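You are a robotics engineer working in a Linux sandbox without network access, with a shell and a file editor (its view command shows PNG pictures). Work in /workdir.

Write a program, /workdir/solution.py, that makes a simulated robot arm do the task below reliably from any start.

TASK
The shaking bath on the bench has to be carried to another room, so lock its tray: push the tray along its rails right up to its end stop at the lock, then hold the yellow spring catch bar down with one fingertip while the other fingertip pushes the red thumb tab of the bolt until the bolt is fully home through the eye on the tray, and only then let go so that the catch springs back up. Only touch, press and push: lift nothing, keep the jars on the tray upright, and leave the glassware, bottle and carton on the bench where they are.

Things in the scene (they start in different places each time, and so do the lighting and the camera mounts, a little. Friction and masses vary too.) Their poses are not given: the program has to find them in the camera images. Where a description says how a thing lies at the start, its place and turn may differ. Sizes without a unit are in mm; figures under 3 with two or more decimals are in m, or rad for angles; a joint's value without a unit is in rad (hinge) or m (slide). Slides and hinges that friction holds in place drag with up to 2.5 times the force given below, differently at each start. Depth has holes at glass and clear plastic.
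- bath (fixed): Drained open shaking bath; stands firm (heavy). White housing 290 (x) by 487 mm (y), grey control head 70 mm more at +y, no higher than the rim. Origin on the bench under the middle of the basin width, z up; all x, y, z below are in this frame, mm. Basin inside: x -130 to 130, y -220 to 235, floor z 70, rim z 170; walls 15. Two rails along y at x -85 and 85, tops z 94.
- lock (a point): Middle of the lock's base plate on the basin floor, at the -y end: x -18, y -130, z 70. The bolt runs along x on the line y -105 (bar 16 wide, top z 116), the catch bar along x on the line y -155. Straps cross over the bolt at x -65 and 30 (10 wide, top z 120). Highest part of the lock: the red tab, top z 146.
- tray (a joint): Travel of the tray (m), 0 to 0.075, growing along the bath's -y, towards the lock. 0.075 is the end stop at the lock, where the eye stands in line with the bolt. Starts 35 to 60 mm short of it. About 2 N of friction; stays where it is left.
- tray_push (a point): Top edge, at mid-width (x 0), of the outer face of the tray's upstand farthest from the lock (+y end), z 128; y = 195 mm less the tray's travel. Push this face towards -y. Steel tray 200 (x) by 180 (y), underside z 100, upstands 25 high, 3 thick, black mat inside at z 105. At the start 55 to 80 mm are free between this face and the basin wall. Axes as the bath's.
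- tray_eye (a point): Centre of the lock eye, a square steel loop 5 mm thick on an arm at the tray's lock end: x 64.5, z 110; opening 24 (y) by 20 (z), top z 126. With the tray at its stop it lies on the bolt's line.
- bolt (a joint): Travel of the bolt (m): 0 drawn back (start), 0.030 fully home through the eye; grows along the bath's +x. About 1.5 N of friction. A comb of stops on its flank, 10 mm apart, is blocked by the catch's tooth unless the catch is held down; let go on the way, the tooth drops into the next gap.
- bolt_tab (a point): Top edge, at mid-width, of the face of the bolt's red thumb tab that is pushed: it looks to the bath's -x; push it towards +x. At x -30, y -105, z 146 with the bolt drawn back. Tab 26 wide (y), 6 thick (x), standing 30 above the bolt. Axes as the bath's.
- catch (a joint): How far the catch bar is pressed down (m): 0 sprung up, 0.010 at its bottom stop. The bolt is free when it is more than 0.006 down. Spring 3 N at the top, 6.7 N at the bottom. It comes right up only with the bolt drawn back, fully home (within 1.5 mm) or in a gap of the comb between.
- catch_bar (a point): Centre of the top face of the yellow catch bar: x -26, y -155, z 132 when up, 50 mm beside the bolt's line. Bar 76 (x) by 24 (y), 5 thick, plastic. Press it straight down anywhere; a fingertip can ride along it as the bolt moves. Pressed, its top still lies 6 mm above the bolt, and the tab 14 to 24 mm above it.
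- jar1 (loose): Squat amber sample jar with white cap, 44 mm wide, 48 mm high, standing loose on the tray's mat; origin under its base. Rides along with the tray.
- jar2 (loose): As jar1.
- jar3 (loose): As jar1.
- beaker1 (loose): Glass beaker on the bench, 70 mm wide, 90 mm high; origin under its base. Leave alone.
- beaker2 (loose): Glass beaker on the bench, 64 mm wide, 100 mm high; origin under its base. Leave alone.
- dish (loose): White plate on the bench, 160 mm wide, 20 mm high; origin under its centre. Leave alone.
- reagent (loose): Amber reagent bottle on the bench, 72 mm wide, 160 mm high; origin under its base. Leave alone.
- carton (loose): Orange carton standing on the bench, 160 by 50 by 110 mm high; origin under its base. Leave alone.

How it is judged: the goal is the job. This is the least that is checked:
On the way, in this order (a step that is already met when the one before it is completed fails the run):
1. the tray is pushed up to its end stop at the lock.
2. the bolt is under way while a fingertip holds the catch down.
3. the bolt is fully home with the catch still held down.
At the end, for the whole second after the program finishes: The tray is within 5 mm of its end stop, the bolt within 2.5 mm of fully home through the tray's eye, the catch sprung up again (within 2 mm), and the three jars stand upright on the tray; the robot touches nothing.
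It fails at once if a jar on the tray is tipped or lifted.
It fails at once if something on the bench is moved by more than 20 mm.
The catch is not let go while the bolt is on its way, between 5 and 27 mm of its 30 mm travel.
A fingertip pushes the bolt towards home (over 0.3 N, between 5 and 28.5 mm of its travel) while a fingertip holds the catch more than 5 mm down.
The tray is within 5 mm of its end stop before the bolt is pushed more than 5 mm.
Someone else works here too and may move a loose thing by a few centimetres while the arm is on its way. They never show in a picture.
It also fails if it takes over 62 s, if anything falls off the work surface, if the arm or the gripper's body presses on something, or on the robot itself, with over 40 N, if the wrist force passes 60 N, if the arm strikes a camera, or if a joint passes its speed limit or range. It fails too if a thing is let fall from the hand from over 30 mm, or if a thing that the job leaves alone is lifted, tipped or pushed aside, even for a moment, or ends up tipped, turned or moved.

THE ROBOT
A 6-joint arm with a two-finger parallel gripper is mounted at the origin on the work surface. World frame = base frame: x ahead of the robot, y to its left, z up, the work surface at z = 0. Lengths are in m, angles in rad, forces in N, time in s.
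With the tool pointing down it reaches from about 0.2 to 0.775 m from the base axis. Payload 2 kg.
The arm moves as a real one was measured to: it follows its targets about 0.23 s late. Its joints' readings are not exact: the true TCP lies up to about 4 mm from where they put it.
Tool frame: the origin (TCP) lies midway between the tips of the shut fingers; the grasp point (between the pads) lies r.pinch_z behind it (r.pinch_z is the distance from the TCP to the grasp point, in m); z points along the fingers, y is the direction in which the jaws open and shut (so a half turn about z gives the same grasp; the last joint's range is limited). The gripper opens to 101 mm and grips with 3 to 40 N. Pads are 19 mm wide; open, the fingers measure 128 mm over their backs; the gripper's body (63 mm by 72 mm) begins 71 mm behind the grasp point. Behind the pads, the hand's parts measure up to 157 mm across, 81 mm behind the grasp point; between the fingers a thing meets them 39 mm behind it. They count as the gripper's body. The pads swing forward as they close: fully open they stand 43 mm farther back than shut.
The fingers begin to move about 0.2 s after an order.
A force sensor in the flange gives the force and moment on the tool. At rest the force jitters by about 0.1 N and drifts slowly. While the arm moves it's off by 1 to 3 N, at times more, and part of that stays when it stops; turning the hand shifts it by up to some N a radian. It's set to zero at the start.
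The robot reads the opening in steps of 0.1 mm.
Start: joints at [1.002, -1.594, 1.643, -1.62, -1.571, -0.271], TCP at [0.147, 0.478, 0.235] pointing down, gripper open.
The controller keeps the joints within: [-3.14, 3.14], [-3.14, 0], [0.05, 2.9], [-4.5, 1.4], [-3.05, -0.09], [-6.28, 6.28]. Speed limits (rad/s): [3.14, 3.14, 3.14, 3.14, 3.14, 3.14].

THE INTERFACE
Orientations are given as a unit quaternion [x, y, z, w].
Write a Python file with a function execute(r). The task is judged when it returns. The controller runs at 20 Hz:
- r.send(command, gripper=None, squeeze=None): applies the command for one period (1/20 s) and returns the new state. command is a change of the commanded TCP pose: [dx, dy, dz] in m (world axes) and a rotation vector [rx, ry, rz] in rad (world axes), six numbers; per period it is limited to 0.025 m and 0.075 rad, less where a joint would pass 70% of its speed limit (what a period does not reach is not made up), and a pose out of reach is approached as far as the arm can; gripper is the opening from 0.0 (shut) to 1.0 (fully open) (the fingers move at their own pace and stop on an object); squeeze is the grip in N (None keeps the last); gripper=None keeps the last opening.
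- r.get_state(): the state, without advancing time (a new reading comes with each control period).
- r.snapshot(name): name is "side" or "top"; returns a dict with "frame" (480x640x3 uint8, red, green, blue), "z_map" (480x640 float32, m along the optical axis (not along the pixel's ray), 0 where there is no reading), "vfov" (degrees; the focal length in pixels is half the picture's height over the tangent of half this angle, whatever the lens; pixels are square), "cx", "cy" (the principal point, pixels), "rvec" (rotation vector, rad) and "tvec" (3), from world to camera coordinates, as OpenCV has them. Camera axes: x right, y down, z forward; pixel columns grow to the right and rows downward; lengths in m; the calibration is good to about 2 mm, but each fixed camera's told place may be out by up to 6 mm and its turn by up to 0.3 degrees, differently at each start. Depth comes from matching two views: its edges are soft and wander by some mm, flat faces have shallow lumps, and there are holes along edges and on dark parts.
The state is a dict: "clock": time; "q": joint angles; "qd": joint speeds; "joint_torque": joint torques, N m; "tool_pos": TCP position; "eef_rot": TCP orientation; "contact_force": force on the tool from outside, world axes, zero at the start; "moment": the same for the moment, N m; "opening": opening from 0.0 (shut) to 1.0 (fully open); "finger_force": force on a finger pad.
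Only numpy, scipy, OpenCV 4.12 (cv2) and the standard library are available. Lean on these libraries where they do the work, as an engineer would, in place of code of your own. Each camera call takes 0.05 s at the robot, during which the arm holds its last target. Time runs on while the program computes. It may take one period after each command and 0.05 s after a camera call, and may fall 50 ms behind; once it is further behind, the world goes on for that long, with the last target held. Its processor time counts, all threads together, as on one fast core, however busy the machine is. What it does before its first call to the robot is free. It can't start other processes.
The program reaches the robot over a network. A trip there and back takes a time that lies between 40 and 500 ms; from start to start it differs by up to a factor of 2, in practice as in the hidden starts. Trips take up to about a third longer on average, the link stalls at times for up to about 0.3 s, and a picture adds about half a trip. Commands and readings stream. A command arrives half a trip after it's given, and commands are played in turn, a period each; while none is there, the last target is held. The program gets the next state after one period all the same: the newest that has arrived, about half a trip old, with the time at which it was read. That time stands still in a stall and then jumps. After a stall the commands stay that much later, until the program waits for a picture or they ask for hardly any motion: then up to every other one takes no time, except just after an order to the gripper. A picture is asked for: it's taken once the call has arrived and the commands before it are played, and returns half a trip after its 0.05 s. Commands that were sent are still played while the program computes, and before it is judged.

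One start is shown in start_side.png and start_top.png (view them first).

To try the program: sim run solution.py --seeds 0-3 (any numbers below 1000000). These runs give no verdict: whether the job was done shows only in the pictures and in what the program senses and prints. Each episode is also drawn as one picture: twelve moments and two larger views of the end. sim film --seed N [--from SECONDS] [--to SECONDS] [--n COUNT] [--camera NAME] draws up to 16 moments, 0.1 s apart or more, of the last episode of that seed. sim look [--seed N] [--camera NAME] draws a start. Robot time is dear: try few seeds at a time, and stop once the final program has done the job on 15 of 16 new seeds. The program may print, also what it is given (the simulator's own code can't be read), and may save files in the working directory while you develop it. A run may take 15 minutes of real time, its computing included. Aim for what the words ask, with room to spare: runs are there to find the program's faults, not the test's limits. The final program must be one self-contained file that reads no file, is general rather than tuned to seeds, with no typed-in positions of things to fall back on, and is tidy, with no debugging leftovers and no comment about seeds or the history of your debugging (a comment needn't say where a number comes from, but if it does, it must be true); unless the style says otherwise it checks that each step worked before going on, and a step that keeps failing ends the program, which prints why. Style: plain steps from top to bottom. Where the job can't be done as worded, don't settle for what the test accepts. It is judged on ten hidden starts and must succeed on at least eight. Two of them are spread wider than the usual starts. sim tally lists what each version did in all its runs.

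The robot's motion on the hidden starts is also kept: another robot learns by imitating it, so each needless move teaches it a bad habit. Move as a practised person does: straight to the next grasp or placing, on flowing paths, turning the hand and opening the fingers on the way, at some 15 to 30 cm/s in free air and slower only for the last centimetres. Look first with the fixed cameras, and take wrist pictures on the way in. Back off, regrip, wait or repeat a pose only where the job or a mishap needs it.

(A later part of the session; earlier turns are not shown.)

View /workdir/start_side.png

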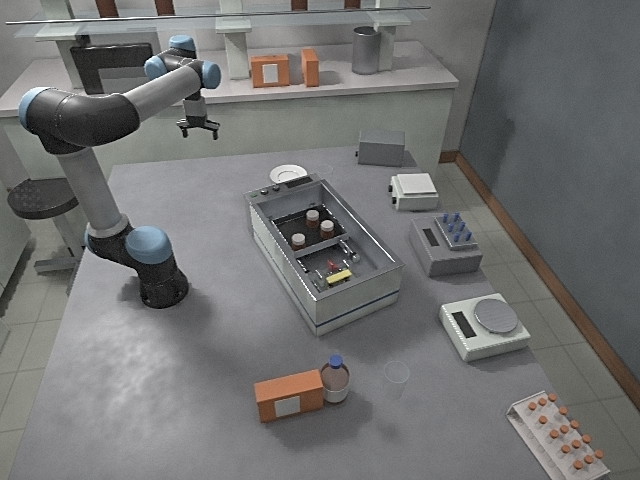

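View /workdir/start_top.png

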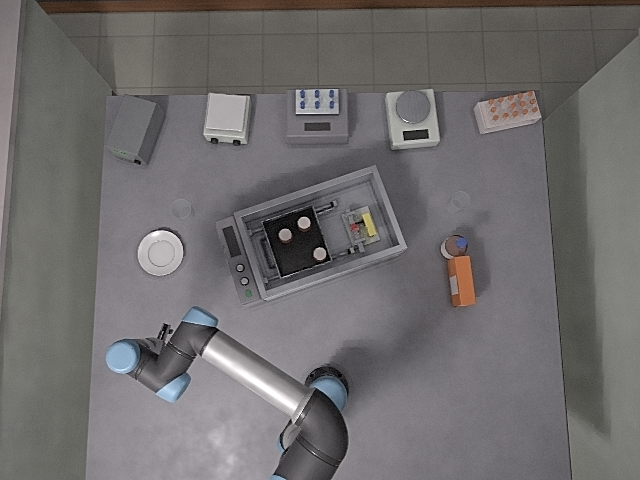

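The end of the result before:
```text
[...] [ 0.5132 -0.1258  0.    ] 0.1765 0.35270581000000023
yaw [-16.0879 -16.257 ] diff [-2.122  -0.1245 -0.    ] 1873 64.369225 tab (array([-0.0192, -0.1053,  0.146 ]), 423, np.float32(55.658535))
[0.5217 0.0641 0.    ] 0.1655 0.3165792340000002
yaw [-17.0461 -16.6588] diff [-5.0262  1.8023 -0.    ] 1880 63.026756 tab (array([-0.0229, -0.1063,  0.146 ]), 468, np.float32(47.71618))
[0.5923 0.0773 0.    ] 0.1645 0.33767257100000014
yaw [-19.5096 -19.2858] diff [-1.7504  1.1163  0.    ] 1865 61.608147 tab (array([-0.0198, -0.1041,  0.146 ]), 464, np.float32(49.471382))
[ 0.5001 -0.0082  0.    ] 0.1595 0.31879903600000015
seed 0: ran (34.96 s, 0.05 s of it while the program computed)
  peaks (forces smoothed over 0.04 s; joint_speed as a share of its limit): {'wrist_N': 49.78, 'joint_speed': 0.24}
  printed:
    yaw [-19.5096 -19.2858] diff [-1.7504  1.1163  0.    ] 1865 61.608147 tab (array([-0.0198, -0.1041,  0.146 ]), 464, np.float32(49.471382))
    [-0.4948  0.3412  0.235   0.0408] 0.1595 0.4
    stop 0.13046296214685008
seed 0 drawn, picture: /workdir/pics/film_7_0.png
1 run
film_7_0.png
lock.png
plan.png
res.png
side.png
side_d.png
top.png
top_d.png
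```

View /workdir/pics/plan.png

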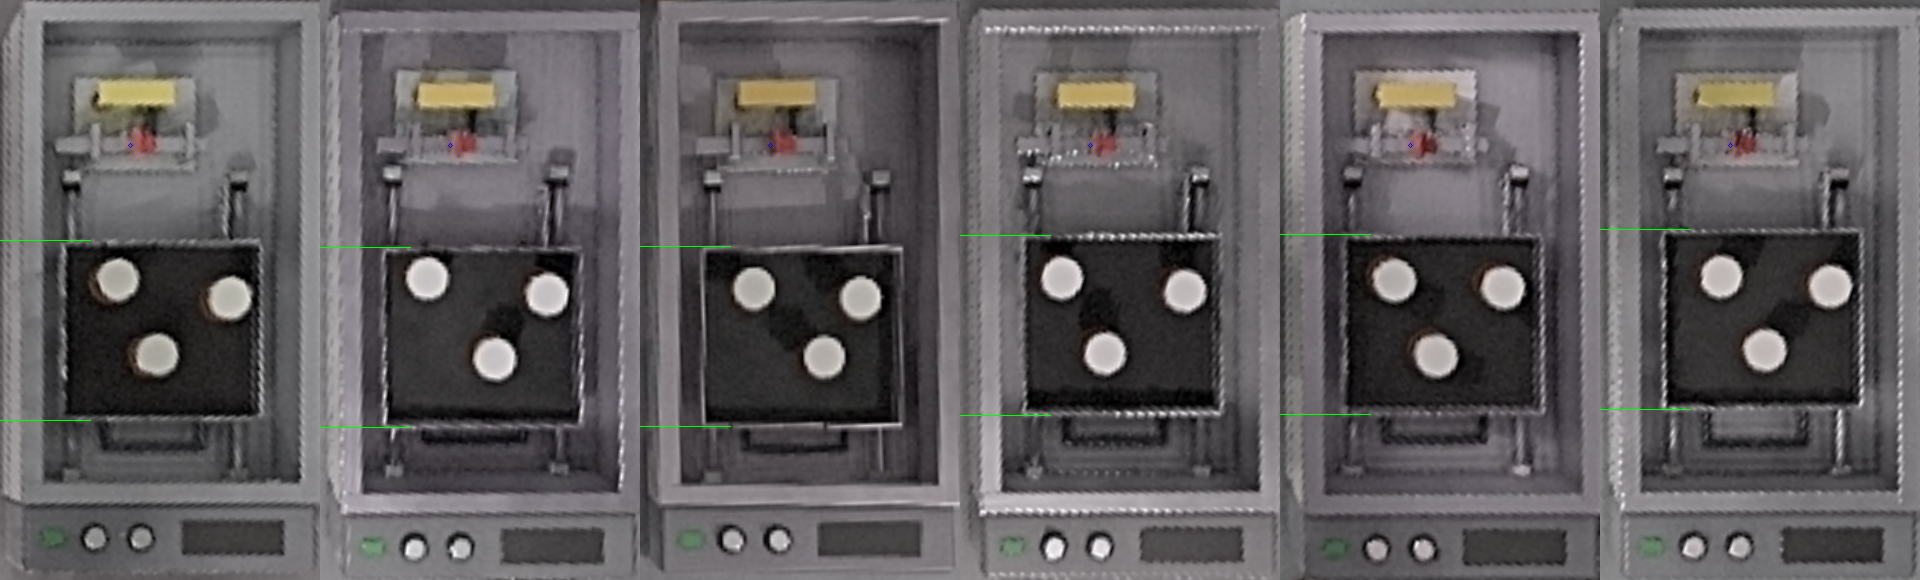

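```bash
cd /workdir; cat > lg.py <<'E'
import pickle,numpy as np,sys
L=pickle.load(open(sys.argv[1],'rb'))[0]
a,b,k=float(sys.argv[2]),float(sys.argv[3]),int(sys.argv[4])
for l in L[(L[:,0]>=a)&(L[:,0]<=b)][::k]: print('%5.2f c %6.1f %6.1f %6.1f | p %6.1f %6.1f %6.1f | F %5.1f %5.1f %5.1f | M %5.2f %5.2f %5.2f | %.3f %.1f'%(l[0],*l[1:4]*1e3,*l[5:8]*1e3,*l[8:16]))
E
python3 lg.py data/exp.pkl 0 35 3
```

View /workdir/pics/film_7_0.png

```text
 0.47 c -494.8  341.1  235.0 | p -494.8  341.2  235.0 | F  -0.2   0.0   0.1 | M -0.00 -0.00  0.00 | 1.000 0.0
 0.62 c -492.6  340.4  234.9 | p -494.8  341.2  235.0 | F   0.1  -0.1   0.2 | M  0.00  0.01 -0.01 | 1.000 0.0
 0.76 c -483.9  337.7  234.4 | p -494.5  341.0  235.0 | F  -0.5  -0.1   0.2 | M  0.02  0.02 -0.00 | 0.974 0.0
 0.91 c -466.2  332.0  233.5 | p -491.7  340.2  234.8 | F  -0.4  -0.1  -0.5 | M  0.02  0.04  0.00 | 0.841 0.0
 1.06 c -438.3  323.1  232.1 | p -483.9  337.7  234.4 | F  -1.3   0.8  -0.2 | M  0.03  0.08 -0.00 | 0.637 0.0
 1.22 c -400.6  311.1  230.2 | p -466.7  332.5  233.6 | F  -0.0   1.1  -1.1 | M  0.03  0.08 -0.00 | 0.374 0.0
 1.37 c -354.6  296.5  227.9 | p -440.5  324.5  232.3 | F  -2.0   2.5  -1.0 | M  0.04  0.09 -0.00 | 0.183 0.0
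 1.51 c -302.6  279.9  225.3 | p -407.0  314.3  230.7 | F   0.0   1.3  -0.8 | M  0.03  0.08  0.00 | 0.008 0.0
 1.67 c -247.4  262.3  222.5 | p -360.9  300.3  228.3 | F   0.6  -0.3   0.2 | M  0.02  0.08  0.01 | -0.000 0.0
 1.82 c -192.3  244.8  219.7 | p -310.8  284.9  225.8 | F  -1.1   0.6  -1.3 | M  0.02  0.03  0.00 | -0.000 0.0
 1.97 c -140.3  228.2  217.1 | p -257.3  268.2  223.1 | F   1.6  -0.6  -0.4 | M  0.01  0.01  0.01 | -0.000 0.0
 2.12 c  -94.3  213.5  214.8 | p -203.3  251.1  220.5 | F  -1.0  -0.6   1.5 | M  0.00  0.00  0.00 | -0.000 0.0
 2.27 c  -56.6  201.5  212.9 | p -151.7  234.4  218.0 | F  -0.5   0.9   1.1 | M -0.01 -0.03  0.00 | -0.000 0.0
 2.40 c  -28.7  192.6  211.4 | p -110.2  220.7  215.9 | F   0.2  -0.0  -1.2 | M -0.01 -0.05  0.00 | -0.000 0.0
 2.57 c  -10.9  187.0  210.5 | p  -66.8  206.2  213.7 | F   0.5  -0.4   0.6 | M -0.02 -0.07  0.00 | -0.000 0.0
 2.73 c   -2.2  184.2  210.1 | p  -35.9  195.7  212.0 | F   0.6   1.1  -1.9 | M -0.02 -0.07 -0.01 | -0.000 0.0
 2.87 c   -0.0  183.5  210.0 | p  -17.4  189.4  210.9 | F   0.4  -0.6   0.2 | M -0.03 -0.08 -0.01 | -0.000 0.0
 3.02 c    0.0  183.5  209.5 | p   -6.5  185.7  210.4 | F   0.0  -1.3   0.7 | M -0.01 -0.06 -0.01 | -0.000 0.0
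 3.16 c    0.0  183.5  203.8 | p   -2.1  184.2  210.0 | F  -0.1  -0.1  -0.7 | M -0.01 -0.02 -0.00 | -0.000 0.0
 3.32 c    0.0  183.5  189.9 | p   -0.5  183.7  208.8 | F   0.4  -0.4   0.1 | M -0.00 -0.01 -0.01 | -0.000 0.0
 3.47 c    0.0  183.5  169.5 | p   -0.0  183.6  203.1 | F  -0.5   0.3   0.6 | M  0.00  0.02 -0.01 | -0.000 0.0
 3.62 c    0.0  183.5  147.3 | p    0.2  183.6  189.7 | F  -0.3  -0.5  -0.8 | M -0.01 -0.01 -0.02 | -0.000 0.0
 3.77 c    0.0  183.5  128.6 | p    0.3  183.6  172.2 | F   0.5  -0.3   0.8 | M -0.01 -0.00  0.00 | -0.000 0.0
 3.92 c    0.0  183.5  117.4 | p    0.3  183.6  151.7 | F   0.4   0.4  -1.1 | M  0.01 -0.00 -0.01 | -0.000 0.0
 4.08 c    0.0  183.5  114.1 | p    0.2  183.6  132.9 | F   0.7  -0.2   0.7 | M -0.00 -0.01 -0.01 | -0.000 0.0
 4.22 c    0.0  183.5  114.0 | p    0.0  183.5  121.3 | F   0.7  -0.5   0.2 | M  0.02 -0.01  0.01 | -0.000 0.0
 4.37 c    0.0  183.5  114.0 | p    0.0  183.5  116.4 | F  -0.4   0.1  -0.6 | M -0.00  0.00 -0.01 | -0.000 0.0
 4.52 c    0.0  183.5  114.0 | p   -0.0  183.5  114.7 | F  -0.0   0.0  -0.2 | M -0.01  0.00  0.01 | -0.000 0.0
 4.66 c    0.0  183.5  114.0 | p   -0.0  183.5  114.2 | F   0.1  -0.1   0.3 | M -0.00 -0.01  0.00 | -0.000 0.0
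 4.81 c    0.0  183.5  114.0 | p    0.0  183.5  114.1 | F  -0.1  -0.2   0.2 | M -0.01 -0.01  0.00 | -0.000 0.0
 4.97 c    0.0  183.5  114.0 | p    0.0  183.5  114.0 | F   0.1   0.1   0.4 | M -0.01  0.00  0.00 | -0.000 0.0
 5.12 c    0.0  182.7  114.0 | p    0.0  183.5  114.0 | F  -0.1  -0.0   0.3 | M -0.01 -0.00 -0.00 | -0.000 0.0
 5.28 c    0.0  179.9  114.0 | p    0.0  183.4  114.0 | F   0.0  -0.1   0.1 | M  0.01  0.01  0.00 | -0.000 0.0
 5.42 c    0.0  174.7  114.0 | p   -0.0  182.4  114.0 | F  -0.1   0.5  -0.3 | M  0.01 -0.01 -0.00 | -0.000 0.0
 5.56 c    0.0  167.7  114.0 | p   -0.0  180.0  114.0 | F   0.3   0.5   0.5 | M  0.02  0.00  0.00 | -0.000 0.0
 5.71 c    0.0  159.9  114.0 | p    0.0  175.4  114.0 | F   0.8  -0.2   0.4 | M  0.03 -0.01 -0.01 | -0.000 0.0
 5.86 c    0.0  152.5  114.0 | p   -0.0  169.6  114.0 | F   1.1   6.3  -2.2 | M  1.92 -0.32 -0.06 | -0.000 2.8
 6.02 c    0.0  146.6  114.0 | p   -0.0  162.0  114.0 | F   0.7   6.0  -1.6 | M  1.71 -0.32 -0.03 | -0.000 2.6
 6.17 c    0.0  143.0  114.0 | p    0.0  154.8  114.0 | F   0.6   5.1  -1.3 | M  1.67 -0.34 -0.04 | -0.000 2.5
 6.31 c    0.0  141.6  114.0 | p    0.1  149.2  114.1 | F   0.7   4.8  -1.3 | M  1.62 -0.40 -0.04 | -0.000 2.5
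 6.47 c    0.0  141.2  114.0 | p    0.1  144.8  114.1 | F   0.9   5.5  -0.7 | M  1.59 -0.45 -0.04 | -0.000 2.4
 6.62 c    0.0  140.5  114.0 | p    0.1  143.0  114.1 | F   1.2   5.6  -1.0 | M  1.59 -0.45 -0.03 | -0.000 2.4
 6.78 c    0.0  139.7  114.0 | p    0.1  142.0  114.1 | F   1.4   5.2  -1.1 | M  1.61 -0.47 -0.05 | -0.000 2.5
 6.92 c    0.0  139.0  114.0 | p    0.1  141.3  114.1 | F   1.0   5.3  -0.9 | M  1.62 -0.48 -0.02 | -0.000 2.5
 7.07 c    0.0  138.2  114.0 | p    0.1  140.5  114.1 | F   1.3   5.3  -0.9 | M  1.62 -0.49 -0.03 | -0.000 2.5
 7.22 c    0.0  137.5  114.0 | p    0.1  139.8  114.1 | F   1.2   5.6  -1.1 | M  1.63 -0.50 -0.03 | -0.000 2.5
 7.36 c    0.0  136.7  114.0 | p    0.1  139.0  114.1 | F   1.8   5.4  -1.1 | M  1.61 -0.50 -0.03 | -0.000 2.5
 7.53 c    0.0  136.0  114.0 | p    0.1  138.2  114.1 | F   1.8   5.6  -1.2 | M  1.62 -0.50 -0.04 | -0.000 2.5
 7.67 c    0.0  135.2  114.0 | p    0.1  137.5  114.1 | F   1.7   5.7  -1.6 | M  1.62 -0.51 -0.04 | -0.000 2.5
 7.82 c    0.0  134.5  114.0 | p    0.1  136.8  114.1 | F   1.8   6.0  -1.2 | M  1.62 -0.52 -0.05 | -0.000 2.5
 7.97 c    0.0  133.7  114.0 | p    0.1  136.0  114.1 | F   1.7   5.5  -1.1 | M  1.62 -0.52 -0.04 | -0.000 2.5
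 8.12 c    0.0  133.0  114.0 | p    0.1  135.2  114.1 | F   1.6   5.6  -0.9 | M  1.62 -0.53 -0.03 | -0.000 2.5
 8.28 c    0.0  132.2  114.0 | p    0.1  134.5  114.1 | F   1.9   5.6  -1.1 | M  1.61 -0.52 -0.03 | -0.000 2.5
 8.41 c    0.0  131.5  114.0 | p    0.1  133.8  114.1 | F   1.5   5.1  -0.7 | M  1.62 -0.53 -0.03 | -0.000 2.5
 8.56 c    0.0  130.7  114.0 | p    0.1  133.1  114.1 | F   1.8   5.5  -0.6 | M  1.61 -0.51 -0.04 | -0.000 2.5
 8.72 c    0.0  130.0  114.0 | p    0.1  132.3  114.1 | F   1.8   5.3  -0.5 | M  1.61 -0.53 -0.04 | -0.000 2.5
 8.88 c    0.0  129.2  114.0 | p    0.1  131.5  114.1 | F   1.7   5.2  -1.3 | M  1.63 -0.53 -0.03 | -0.000 2.5
 9.01 c    0.0  128.5  114.0 | p    0.1  131.0  114.1 | F   2.0   7.9  -1.6 | M  2.45 -0.66 -0.04 | -0.000 3.8
 9.18 c    0.0  127.7  114.0 | p    0.1  130.8  114.2 | F   3.1  13.3  -3.2 | M  4.28 -1.03 -0.05 | -0.000 6.5
 9.32 c    0.0  127.2  114.0 | p    0.1  130.7  114.2 | F   4.1  18.1  -4.9 | M  5.80 -1.34 -0.06 | -0.000 8.9
 9.45 c    0.0  127.2  114.0 | p    0.0  130.6  114.2 | F   5.1  22.5  -6.2 | M  7.23 -1.66 -0.05 | -0.000 11.1
 9.62 c    0.0  127.2  114.0 | p    0.0  130.5  114.2 | F   6.0  25.7  -6.8 | M  8.21 -1.89 -0.05 | -0.000 12.6
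 9.75 c    0.0  127.2  114.0 | p    0.0  130.5  114.2 | F   5.9  25.8  -7.3 | M  8.41 -1.95 -0.07 | -0.000 12.9
 9.92 c    0.0  127.2  114.0 | p    0.0  130.5  114.2 | F   6.0  26.4  -7.4 | M  8.51 -1.97 -0.06 | -0.000 13.0
10.06 c    0.0  127.2  114.0 | p    0.0  130.5  114.2 | F   6.4  26.8  -7.3 | M  8.53 -1.98 -0.07 | -0.000 13.1
10.22 c    0.0  127.2  114.0 | p    0.0  130.5  114.2 | F   6.0  26.6  -7.2 | M  8.54 -1.97 -0.06 | -0.000 13.1
10.36 c    0.0  127.6  114.0 | p    0.0  130.5  114.2 | F   6.2  26.3  -7.3 | M  8.55 -1.97 -0.05 | -0.000 13.1
10.53 c    0.0  130.7  114.0 | p   -0.0  130.5  114.2 | F   5.9  26.0  -7.2 | M  8.43 -1.92 -0.07 | -0.000 12.9
10.67 c    0.0  135.2  114.0 | p   -0.0  130.7  114.2 | F   4.7  18.9  -4.5 | M  6.09 -1.41 -0.06 | -0.000 9.3
10.82 c    0.0  137.2  114.0 | p    0.0  131.4  114.1 | F  -0.1  -0.7   0.1 | M -0.08  0.02 -0.01 | -0.000 0.0
10.96 c    0.0  137.2  114.8 | p   -0.0  134.1  114.0 | F   0.6   0.3  -0.5 | M  0.01 -0.01  0.00 | -0.000 0.0
11.12 c    0.0  137.2  123.3 | p   -0.0  136.3  114.1 | F  -0.0  -0.4  -0.4 | M  0.00 -0.00  0.00 | -0.000 0.0
11.28 c    0.0  137.2  142.6 | p   -0.1  137.0  116.2 | F  -0.7  -0.3  -0.5 | M -0.02  0.01 -0.00 | -0.000 0.0
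11.42 c    0.0  137.2  167.4 | p   -0.1  137.2  124.2 | F   0.4  -1.2  -2.1 | M -0.00 -0.01 -0.01 | -0.000 0.0
11.57 c    0.0  137.2  189.3 | p    0.2  137.3  142.1 | F   0.2   0.1  -0.4 | M  0.01 -0.01 -0.01 | -0.000 0.0
11.72 c    0.0  137.2  201.6 | p    0.4  137.4  164.2 | F   0.7  -0.7   1.1 | M -0.00 -0.01 -0.01 | -0.000 0.0
11.87 c    0.0  137.2  204.0 | p    0.5  137.4  183.3 | F  -1.0  -0.8   0.1 | M  0.01 -0.01 -0.01 | -0.000 0.0
12.02 c   -0.1  136.7  204.0 | p    0.3  137.4  196.4 | F   0.3  -0.6  -0.7 | M -0.02  0.00  0.00 | -0.000 0.0
12.17 c   -0.7  133.4  203.9 | p    0.1  137.2  201.7 | F   0.1   0.0  -0.7 | M  0.01 -0.01  0.00 | -0.000 0.0
12.32 c   -2.3  125.6  203.8 | p   -0.2  136.3  203.4 | F  -0.3   0.8  -0.2 | M  0.04  0.00  0.00 | 0.175 0.0
12.47 c   -4.8  112.3  203.6 | p   -0.8  133.1  203.7 | F  -0.5   1.4   0.3 | M  0.04 -0.01  0.00 | 0.355 0.0
12.61 c   -8.5   93.7  203.3 | p   -2.1  126.2  203.8 | F  -0.3   1.7   0.1 | M  0.06 -0.04  0.00 | 0.400 0.0
12.78 c  -13.0   70.2  203.0 | p   -4.7  112.5  203.7 | F   0.7   1.1  -0.9 | M  0.07 -0.07 -0.01 | 0.400 0.0
12.92 c  -18.3   43.0  202.6 | p   -7.8   95.7  203.5 | F   1.6   0.0  -0.8 | M  0.05 -0.07 -0.00 | 0.400 0.0
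13.07 c  -24.1   13.6  202.1 | p  -12.3   71.9  203.2 | F   3.3   1.3  -0.1 | M  0.05 -0.09 -0.01 | 0.400 0.0
13.22 c  -29.9  -16.3  201.7 | p  -16.9   47.1  202.9 | F   2.5  -0.4   1.0 | M  0.01 -0.12 -0.02 | 0.400 0.0
13.36 c  -35.5  -45.2  201.3 | p  -22.0   20.2  202.5 | F   5.0  -0.2  -0.7 | M -0.01 -0.13 -0.02 | 0.400 0.0
13.52 c  -40.6  -71.2  200.9 | p  -28.0  -10.8  202.0 | F   2.4   0.6  -0.0 | M -0.03 -0.14 -0.02 | 0.400 0.0
13.66 c  -44.8  -93.2  200.6 | p  -33.3  -37.8  201.6 | F   4.6  -2.0   0.0 | M -0.07 -0.16 -0.04 | 0.400 0.0
13.82 c  -48.1 -110.1  200.3 | p  -38.7  -65.4  201.1 | F   4.6  -4.1  -0.5 | M -0.12 -0.18 -0.05 | 0.400 0.0
13.97 c  -50.3 -121.5  200.1 | p  -43.2  -87.7  200.7 | F   4.1  -3.6   1.9 | M -0.13 -0.18 -0.05 | 0.400 0.0
14.12 c  -51.6 -127.7  200.0 | p  -46.8 -105.3  200.4 | F   6.0  -3.6   0.6 | M -0.15 -0.20 -0.06 | 0.400 0.0
14.27 c  -52.0 -129.8  200.0 | p  -49.4 -117.7  200.2 | F   5.7  -5.1  -0.3 | M -0.17 -0.19 -0.06 | 0.400 0.0
14.41 c  -52.0 -130.0  200.0 | p  -50.9 -124.7  200.1 | F   6.5  -4.3   0.0 | M -0.18 -0.20 -0.05 | 0.400 0.0
14.56 c  -52.0 -130.0  197.7 | p  -51.6 -128.3  200.0 | F   5.9  -4.4   0.1 | M -0.16 -0.19 -0.07 | 0.400 0.0
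14.72 c  -52.0 -130.0  190.1 | p  -51.9 -129.6  199.6 | F   5.8  -4.4  -0.0 | M -0.15 -0.20 -0.06 | 0.400 0.0
14.86 c  -52.0 -130.0  177.5 | p  -51.9 -129.9  197.3 | F   5.5  -4.8  -0.1 | M -0.14 -0.21 -0.07 | 0.400 0.0
15.02 c  -52.0 -130.0  162.4 | p  -51.9 -130.0  190.2 | F   5.3  -5.3  -0.3 | M -0.15 -0.18 -0.07 | 0.400 0.0
15.17 c  -52.0 -130.0  148.6 | p  -51.8 -130.0  178.9 | F   4.6  -3.9   0.5 | M -0.16 -0.19 -0.06 | 0.400 0.0
15.31 c  -52.0 -130.0  139.2 | p  -51.8 -130.0  165.9 | F   4.9  -4.7  -0.4 | M -0.16 -0.20 -0.08 | 0.400 0.0
15.47 c  -52.0 -130.0  135.3 | p  -51.9 -130.0  152.1 | F   5.7  -4.4  -0.0 | M -0.15 -0.18 -0.06 | 0.400 0.0
15.62 c  -52.0 -130.0  135.0 | p  -52.0 -130.0  142.1 | F   6.9  -3.6   0.2 | M -0.14 -0.22 -0.07 | 0.400 0.0
15.76 c  -52.0 -130.0  135.0 | p  -52.0 -130.0  137.7 | F   6.6  -3.9   0.1 | M -0.14 -0.21 -0.06 | 0.400 0.0
15.92 c  -52.0 -130.0  135.0 | p  -52.0 -130.0  135.7 | F   5.7  -4.3  -0.0 | M -0.13 -0.19 -0.06 | 0.400 0.0
16.04 c  -52.0 -130.0  135.0 | p  -52.0 -130.0  135.2 | F   5.8  -4.5   0.3 | M -0.15 -0.20 -0.07 | 0.400 0.0
16.21 c  -52.0 -130.0  135.0 | p  -52.0 -130.0  135.1 | F   5.4  -4.3   0.1 | M -0.13 -0.20 -0.07 | 0.400 0.0
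16.37 c  -52.0 -130.0  135.0 | p  -52.0 -130.0  135.0 | F   5.7  -4.2   0.4 | M -0.16 -0.19 -0.06 | 0.400 0.0
16.51 c  -52.0 -130.0  134.4 | p  -52.0 -130.0  135.0 | F   5.4  -4.2   0.2 | M -0.15 -0.20 -0.06 | 0.400 0.0
16.67 c  -52.0 -130.0  133.8 | p  -52.0 -130.0  135.0 | F   5.5  -4.1   0.4 | M -0.15 -0.19 -0.07 | 0.400 0.0
16.82 c  -52.0 -130.0  133.2 | p  -52.0 -130.0  134.6 | F   5.7  -4.0   0.2 | M -0.16 -0.19 -0.06 | 0.400 0.0
16.97 c  -52.0 -130.0  132.6 | p  -52.0 -130.0  134.1 | F   5.6  -4.7   0.1 | M -0.16 -0.20 -0.08 | 0.400 0.0
17.09 c  -52.0 -130.0  132.0 | p  -52.0 -130.0  133.6 | F   5.8  -4.4   0.8 | M -0.14 -0.20 -0.07 | 0.400 0.0
17.26 c  -52.0 -130.0  131.4 | p  -52.0 -130.0  132.9 | F   5.7  -4.3   0.5 | M -0.16 -0.19 -0.06 | 0.400 0.0
17.43 c  -52.0 -130.0  130.8 | p  -52.0 -130.0  132.3 | F   5.7  -4.6   0.0 | M -0.16 -0.21 -0.06 | 0.400 0.0
17.56 c  -52.0 -130.0  130.2 | p  -52.0 -130.0  131.8 | F   5.5  -4.8  -0.3 | M -0.18 -0.20 -0.07 | 0.400 0.0
17.72 c  -52.0 -130.0  129.6 | p  -52.0 -130.0  131.1 | F   4.9  -4.3  -0.1 | M -0.17 -0.19 -0.06 | 0.400 0.0
17.87 c  -52.0 -130.0  129.0 | p  -52.0 -130.0  130.5 | F   5.6  -4.5   0.1 | M -0.14 -0.20 -0.07 | 0.400 0.0
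18.01 c  -52.0 -130.0  128.4 | p  -52.0 -130.0  130.0 | F   5.6  -4.5   0.3 | M -0.16 -0.20 -0.07 | 0.400 0.0
18.18 c  -52.0 -130.0  127.8 | p  -52.0 -130.0  129.3 | F   6.0  -4.3  -0.0 | M -0.17 -0.20 -0.06 | 0.400 0.0
18.32 c  -52.0 -130.0  127.2 | p  -52.0 -130.0  128.7 | F   6.0  -4.5   0.4 | M -0.17 -0.21 -0.06 | 0.400 0.0
18.38 c  -52.0 -130.0  126.6 | p  -52.0 -130.0  128.5 | F   5.7  -4.3   0.5 | M -0.17 -0.20 -0.06 | 0.400 0.0
18.61 c  -52.0 -130.0  126.0 | p  -52.0 -130.0  127.7 | F   4.5  -4.5   3.1 | M -0.15  0.15 -0.09 | 0.400 1.3
18.75 c  -52.0 -130.0  125.4 | p  -52.0 -130.0  127.1 | F   4.6  -4.3   3.2 | M -0.16  0.18 -0.09 | 0.400 1.4
18.92 c  -52.0 -130.0  124.8 | p  -52.0 -130.0  126.5 | F   4.6  -4.1   3.2 | M -0.15  0.19 -0.10 | 0.400 1.5
19.07 c  -52.0 -130.0  124.2 | p  -52.0 -130.0  125.8 | F   4.7  -4.7   3.4 | M -0.17  0.22 -0.10 | 0.400 1.7
19.23 c  -52.0 -130.0  123.6 | p  -52.0 -130.0  125.3 | F   4.4  -4.1   4.1 | M -0.13  0.27 -0.09 | 0.400 1.8
19.37 c  -52.0 -130.0  123.0 | p  -52.0 -130.0  124.7 | F   4.1  -4.4   3.7 | M -0.16  0.29 -0.11 | 0.400 1.9
19.52 c  -52.0 -130.0  122.4 | p  -52.0 -130.0  124.1 | F   4.3  -4.1   4.4 | M -0.16  0.30 -0.11 | 0.400 2.0
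19.65 c  -52.0 -130.0  121.8 | p  -52.0 -130.0  123.6 | F   4.2  -3.8   4.5 | M -0.13  0.33 -0.11 | 0.400 2.0
19.82 c  -52.0 -130.0  121.2 | p  -51.9 -130.0  122.9 | F   3.9  -4.0   4.6 | M -0.16  0.36 -0.10 | 0.400 2.2
19.97 c  -52.0 -130.0  120.6 | p  -51.9 -130.0  122.3 | F   4.3  -4.1   5.2 | M -0.15  0.39 -0.12 | 0.400 2.3
20.12 c  -52.0 -130.0  120.0 | p  -51.9 -130.1  121.7 | F   3.7  -3.9   5.3 | M -0.13  0.41 -0.11 | 0.400 2.4
20.27 c  -52.0 -130.0  119.4 | p  -51.9 -130.0  121.2 | F   3.8  -3.8   5.3 | M -0.16  0.45 -0.11 | 0.400 2.5
20.41 c  -52.0 -130.0  118.8 | p  -51.9 -130.1  120.6 | F   3.4  -3.7   5.6 | M -0.16  0.45 -0.12 | 0.400 2.6
20.57 c  -52.0 -130.0  118.2 | p  -51.9 -130.1  120.0 | F   3.9  -3.9   5.5 | M -0.16  0.48 -0.12 | 0.401 2.7
20.73 c  -52.0 -130.0  117.6 | p  -51.9 -130.1  119.3 | F   3.4  -3.8   5.5 | M -0.15  0.52 -0.13 | 0.401 2.8
20.88 c  -52.0 -130.0  117.0 | p  -51.9 -130.1  118.8 | F   3.8  -4.1   6.2 | M -0.16  0.56 -0.12 | 0.401 2.9
21.02 c  -52.0 -130.0  116.4 | p  -51.9 -130.1  118.2 | F   3.1  -3.8   6.4 | M -0.15  0.59 -0.12 | 0.401 3.0
21.18 c  -52.0 -130.0  115.8 | p  -51.9 -130.1  117.7 | F   1.7  -3.8  10.7 | M -0.17  1.08 -0.17 | 0.401 5.1
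21.32 c  -52.0 -130.0  115.6 | p  -51.8 -130.2  117.4 | F  -1.0  -3.1  17.5 | M -0.17  2.09 -0.24 | 0.401 8.6
21.47 c  -52.0 -130.0  115.6 | p  -51.7 -130.3  117.1 | F  -4.1  -2.6  24.1 | M -0.17  3.00 -0.31 | 0.401 11.9
21.62 c  -52.0 -130.0  115.6 | p  -51.7 -130.3  117.0 | F  -5.6  -1.9  27.7 | M -0.16  3.52 -0.34 | 0.401 13.7
21.77 c  -52.0 -130.0  115.6 | p  -51.7 -130.3  116.9 | F  -5.9  -1.5  28.9 | M -0.16  3.69 -0.36 | 0.402 14.2
21.90 c  -52.0 -130.0  115.6 | p  -51.6 -130.3  116.9 | F  -6.3  -1.8  29.0 | M -0.14  3.74 -0.36 | 0.402 14.4
22.07 c  -52.0 -130.0  115.6 | p  -51.6 -130.3  116.9 | F  -5.9  -1.8  29.4 | M -0.16  3.75 -0.37 | 0.402 14.4
22.15 c  -52.0 -130.0  115.6 | p  -51.6 -130.3  116.9 | F  -6.6  -1.8  29.1 | M -0.15  3.75 -0.37 | 0.402 14.4
22.36 c  -52.0 -130.0  116.0 | p  -51.6 -130.3  116.9 | F  -6.4  -1.7  29.5 | M -0.15  3.76 -0.36 | 0.402 14.5
22.52 c  -52.0 -130.0  117.1 | p  -51.6 -130.3  116.9 | F  -6.5  -1.6  29.3 | M -0.14  3.75 -0.36 | 0.402 14.4
22.68 c  -52.0 -130.0  117.8 | p  -51.7 -130.3  117.0 | F  -4.8  -2.5  25.5 | M -0.10  3.31 -0.33 | 0.402 12.7
22.81 c  -52.0 -130.0  117.8 | p  -51.8 -130.2  117.4 | F  -1.9  -2.6  16.9 | M -0.03  2.23 -0.25 | 0.402 8.4
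22.97 c  -52.0 -130.0  117.8 | p  -51.9 -130.1  117.7 | F   2.0  -3.7   7.7 | M -0.09  0.95 -0.16 | 0.401 3.8
23.12 c  -52.0 -130.0  117.8 | p  -51.9 -130.1  117.9 | F   3.4  -3.7   6.2 | M -0.14  0.61 -0.12 | 0.401 3.0
23.26 c  -52.0 -130.0  117.8 | p  -51.9 -130.1  118.0 | F   3.4  -3.8   6.1 | M -0.14  0.59 -0.12 | 0.401 3.0
23.42 c  -52.0 -130.0  117.8 | p  -51.9 -130.1  118.1 | F   3.1  -3.7   6.1 | M -0.13  0.58 -0.12 | 0.401 3.0
23.97 c  -52.0 -130.0  117.8 | p  -51.9 -130.1  118.1 | F   3.2  -3.6   6.2 | M -0.13  0.58 -0.13 | 0.401 3.0
24.06 c  -51.4 -130.0  117.8 | p  -51.9 -130.1  118.1 | F   3.3  -3.8   6.1 | M -0.13  0.57 -0.12 | 0.401 3.0
24.06 c  -49.4 -130.0  117.8 | p  -51.9 -130.1  118.1 | F   3.3  -3.8   6.1 | M -0.13  0.57 -0.12 | 0.401 3.0
24.41 c  -45.7 -130.0  117.8 | p  -51.9 -130.0  118.0 | F   2.0  -3.4   6.3 | M -0.10  0.95 -0.16 | 0.401 3.0
24.50 c  -40.7 -130.0  117.8 | p  -51.8 -130.0  118.0 | F   1.0  -4.0   6.1 | M -0.11  1.35 -0.18 | 0.401 3.0
24.72 c  -35.1 -130.0  117.8 | p  -49.9 -130.1  117.9 | F  -0.9  -4.6   5.9 | M -0.29  1.67 -0.21 | 0.401 3.0
24.87 c  -29.8 -130.0  117.8 | p  -46.7 -130.1  117.9 | F  -0.4  -4.4   5.8 | M -0.31  1.67 -0.21 | 0.401 3.0
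25.01 c  -25.7 -130.0  117.8 | p  -42.5 -130.1  117.9 | F  -0.5  -5.1   6.0 | M -0.32  1.67 -0.22 | 0.401 3.0
25.16 c  -23.1 -130.0  117.8 | p  -37.6 -130.1  117.9 | F  -3.2  -5.2   8.1 | M -0.29  2.59 -0.12 | 0.401 4.6
25.32 c  -22.1 -130.0  117.8 | p  -31.9 -130.1  117.9 | F  -3.8  -4.4   7.9 | M -0.28  2.58 -0.12 | 0.401 4.5
25.47 c  -21.8 -130.0  117.8 | p  -27.9 -130.1  117.8 | F  -2.9  -4.0   7.5 | M -0.27  2.56 -0.12 | 0.401 4.5
25.62 c  -21.0 -130.0  117.8 | p  -24.9 -130.1  117.9 | F  -2.8  -4.5   7.9 | M -0.25  2.55 -0.12 | 0.401 4.5
25.76 c  -20.2 -130.0  117.8 | p  -23.3 -130.1  117.9 | F  -3.3  -4.1   8.6 | M -0.24  2.55 -0.12 | 0.401 4.5
25.78 c  -19.5 -130.0  117.8 | p  -23.2 -130.1  117.9 | F  -3.2  -3.9   8.4 | M -0.24  2.56 -0.12 | 0.401 4.5
26.07 c  -18.7 -130.0  117.8 | p  -21.5 -130.1  117.9 | F  -3.0  -4.4   8.3 | M -0.25  2.54 -0.13 | 0.401 4.5
26.19 c  -18.0 -130.0  117.8 | p  -21.0 -130.1  117.9 | F  -3.6  -4.5   7.7 | M -0.26  2.55 -0.12 | 0.401 4.5
26.38 c  -17.2 -130.0  117.8 | p  -20.1 -130.1  117.9 | F  -2.9  -4.6   8.0 | M -0.25  2.56 -0.12 | 0.401 4.5
26.52 c  -16.5 -130.0  117.8 | p  -19.4 -130.1  117.9 | F  -3.5  -4.2   7.8 | M -0.25  2.56 -0.13 | 0.401 4.5
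26.67 c  -15.7 -130.0  117.8 | p  -18.7 -130.1  117.9 | F  -3.3  -4.3   7.7 | M -0.26  2.56 -0.13 | 0.401 4.5
26.82 c  -15.0 -130.0  117.8 | p  -17.9 -130.1  117.9 | F  -3.3  -4.7   7.7 | M -0.26  2.56 -0.13 | 0.401 4.5
26.92 c  -14.2 -130.0  117.8 | p  -17.4 -130.1  117.9 | F  -3.3  -4.5   7.5 | M -0.25  2.56 -0.13 | 0.401 4.5
26.92 c  -13.5 -130.0  117.8 | p  -17.4 -130.1  117.9 | F  -3.3  -4.5   7.5 | M -0.25  2.56 -0.13 | 0.401 4.5
27.25 c  -12.7 -130.0  117.8 | p  -15.8 -130.1  117.9 | F  -2.8  -4.4   7.1 | M -0.24  2.55 -0.12 | 0.401 4.5
27.42 c  -12.0 -130.0  117.8 | p  -15.0 -130.1  117.8 | F  -3.1  -4.2   7.6 | M -0.23  2.56 -0.12 | 0.401 4.5
27.57 c  -11.2 -130.0  117.8 | p  -14.2 -130.0  117.8 | F  -3.3  -3.9   7.6 | M -0.22  2.55 -0.12 | 0.401 4.5
27.73 c  -10.5 -130.0  117.8 | p  -13.4 -130.1  117.8 | F  -3.4  -4.1   7.3 | M -0.23  2.57 -0.12 | 0.401 4.5
27.88 c   -9.7 -130.0  117.8 | p  -12.7 -130.0  117.8 | F  -3.4  -4.5   7.5 | M -0.21  2.57 -0.12 | 0.401 4.5
28.02 c   -9.0 -130.0  117.8 | p  -11.9 -130.0  117.8 | F  -3.2  -4.1   7.4 | M -0.22  2.56 -0.12 | 0.401 4.5
28.16 c   -8.2 -130.0  117.8 | p  -11.6 -130.1  117.8 | F  -9.3  -4.5  11.7 | M -0.22  4.37  0.05 | 0.401 7.5
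28.31 c   -8.0 -130.0  117.8 | p  -11.4 -130.1  117.8 | F -16.8  -5.2  16.8 | M -0.22  6.62  0.24 | 0.401 11.3
28.42 c   -8.0 -130.0  117.8 | p  -11.2 -130.1  117.7 | F -22.4  -5.4  20.9 | M -0.24  8.25  0.40 | 0.401 13.9
28.42 c   -8.0 -130.0  117.8 | p  -11.2 -130.1  117.7 | F -22.4  -5.4  20.9 | M -0.24  8.25  0.40 | 0.401 13.9
28.77 c   -8.0 -130.0  117.8 | p  -10.9 -130.1  117.7 | F -33.8  -5.9  28.6 | M -0.26 11.90  0.65 | 0.401 19.7
28.92 c   -8.0 -130.0  117.8 | p  -10.9 -130.1  117.7 | F -34.4  -6.4  29.1 | M -0.27 12.13  0.65 | 0.401 20.0
29.07 c   -8.0 -130.0  117.8 | p  -10.9 -130.1  117.7 | F -34.6  -6.5  29.5 | M -0.27 12.20  0.67 | 0.401 20.1
29.22 c   -8.0 -130.0  117.8 | p  -10.9 -130.1  117.7 | F -34.4  -6.1  28.9 | M -0.27 12.21  0.66 | 0.401 20.1
29.36 c   -8.7 -130.0  117.8 | p  -10.9 -130.1  117.7 | F -34.5  -6.2  29.4 | M -0.28 12.22  0.66 | 0.401 20.1
29.52 c  -10.7 -130.0  117.8 | p  -10.9 -130.1  117.7 | F -33.2  -6.0  28.1 | M -0.32 11.78  0.63 | 0.401 19.5
29.67 c  -12.0 -130.0  117.8 | p  -11.1 -130.1  117.7 | F -23.7  -6.1  21.0 | M -0.44  8.82  0.50 | 0.401 15.4
29.82 c  -12.0 -130.0  117.8 | p  -11.5 -130.1  117.8 | F  -6.9  -4.7   9.5 | M -0.51  3.62  0.27 | 0.401 9.2
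29.97 c  -12.0 -130.0  118.1 | p  -11.7 -130.1  117.9 | F   2.0  -4.2   3.5 | M -0.54  0.88  0.16 | 0.401 6.1
30.12 c  -12.0 -130.0  118.7 | p  -11.8 -130.1  118.0 | F   4.7  -4.3   2.2 | M -0.53 -0.03  0.13 | 0.401 5.0
30.15 c  -12.0 -130.0  119.9 | p  -11.8 -130.1  118.0 | F   4.9  -4.8   2.3 | M -0.53 -0.09  0.13 | 0.401 4.9
30.42 c  -12.0 -130.0  121.6 | p  -11.8 -130.1  118.7 | F   5.9  -4.5   2.1 | M -0.53 -0.24  0.12 | 0.401 4.6
30.55 c  -12.0 -130.0  123.6 | p  -11.9 -130.1  119.0 | F   5.9  -5.1   1.9 | M -0.52 -0.23  0.10 | 0.400 4.6
30.72 c  -12.0 -130.0  125.8 | p  -11.9 -130.1  120.0 | F   5.1  -4.5   1.7 | M -0.51 -0.23  0.11 | 0.400 4.3
30.87 c  -12.0 -130.0  128.0 | p  -11.9 -130.1  121.5 | F   5.8  -4.8   1.8 | M -0.51 -0.29  0.11 | 0.400 4.0
31.02 c  -12.0 -130.0  130.0 | p  -11.9 -130.1  123.4 | F   6.0  -4.8   0.8 | M -0.49 -0.35  0.11 | 0.400 3.6
31.16 c  -12.0 -130.0  131.7 | p  -11.9 -130.1  125.4 | F   6.2  -4.5   0.3 | M -0.49 -0.41  0.09 | 0.400 3.1
31.32 c  -12.0 -130.0  132.9 | p  -11.9 -130.1  127.6 | F   6.5  -4.6   0.3 | M -0.43 -0.34  0.05 | 0.400 2.2
31.46 c  -12.0 -130.0  133.5 | p  -12.0 -130.0  129.4 | F   5.4  -4.2   0.0 | M -0.15 -0.21 -0.07 | 0.400 0.0
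31.60 c  -12.0 -130.0  133.8 | p  -12.0 -130.0  131.1 | F   5.8  -4.7  -0.2 | M -0.16 -0.19 -0.06 | 0.400 0.0
31.77 c  -12.0 -130.0  133.9 | p  -12.0 -130.0  132.5 | F   5.8  -3.9  -0.2 | M -0.15 -0.19 -0.08 | 0.400 0.0
31.82 c  -12.0 -130.0  139.0 | p  -12.0 -130.0  132.8 | F   6.1  -4.1   0.1 | M -0.16 -0.19 -0.06 | 0.400 0.0
32.07 c  -12.0 -130.0  155.0 | p  -12.0 -130.0  134.0 | F   5.9  -4.1  -0.2 | M -0.16 -0.21 -0.06 | 0.400 0.0
32.21 c  -12.0 -130.0  178.8 | p  -12.1 -130.0  135.2 | F   5.9  -4.4  -0.5 | M -0.15 -0.21 -0.06 | 0.400 0.0
32.37 c  -12.0 -130.0  202.6 | p  -12.1 -130.0  142.6 | F   5.4  -4.7  -0.4 | M -0.15 -0.19 -0.06 | 0.400 0.0
32.52 c  -12.0 -130.0  218.6 | p  -11.8 -130.0  159.7 | F   5.7  -4.1  -0.1 | M -0.16 -0.20 -0.07 | 0.400 0.0
32.67 c  -12.0 -130.0  223.7 | p  -11.6 -130.1  181.5 | F   5.7  -4.7   0.2 | M -0.15 -0.20 -0.05 | 0.400 0.0
32.82 c  -12.0 -130.0  223.8 | p  -11.5 -130.1  201.2 | F   6.1  -4.9   1.0 | M -0.16 -0.20 -0.06 | 0.400 0.0
32.97 c  -12.0 -130.0  223.8 | p  -11.6 -130.1  215.2 | F   6.1  -4.7  -0.1 | M -0.15 -0.21 -0.06 | 0.400 0.0
33.12 c  -12.0 -130.0  223.8 | p  -11.8 -130.0  221.2 | F   6.0  -3.6   0.1 | M -0.15 -0.21 -0.06 | 0.400 0.0
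```

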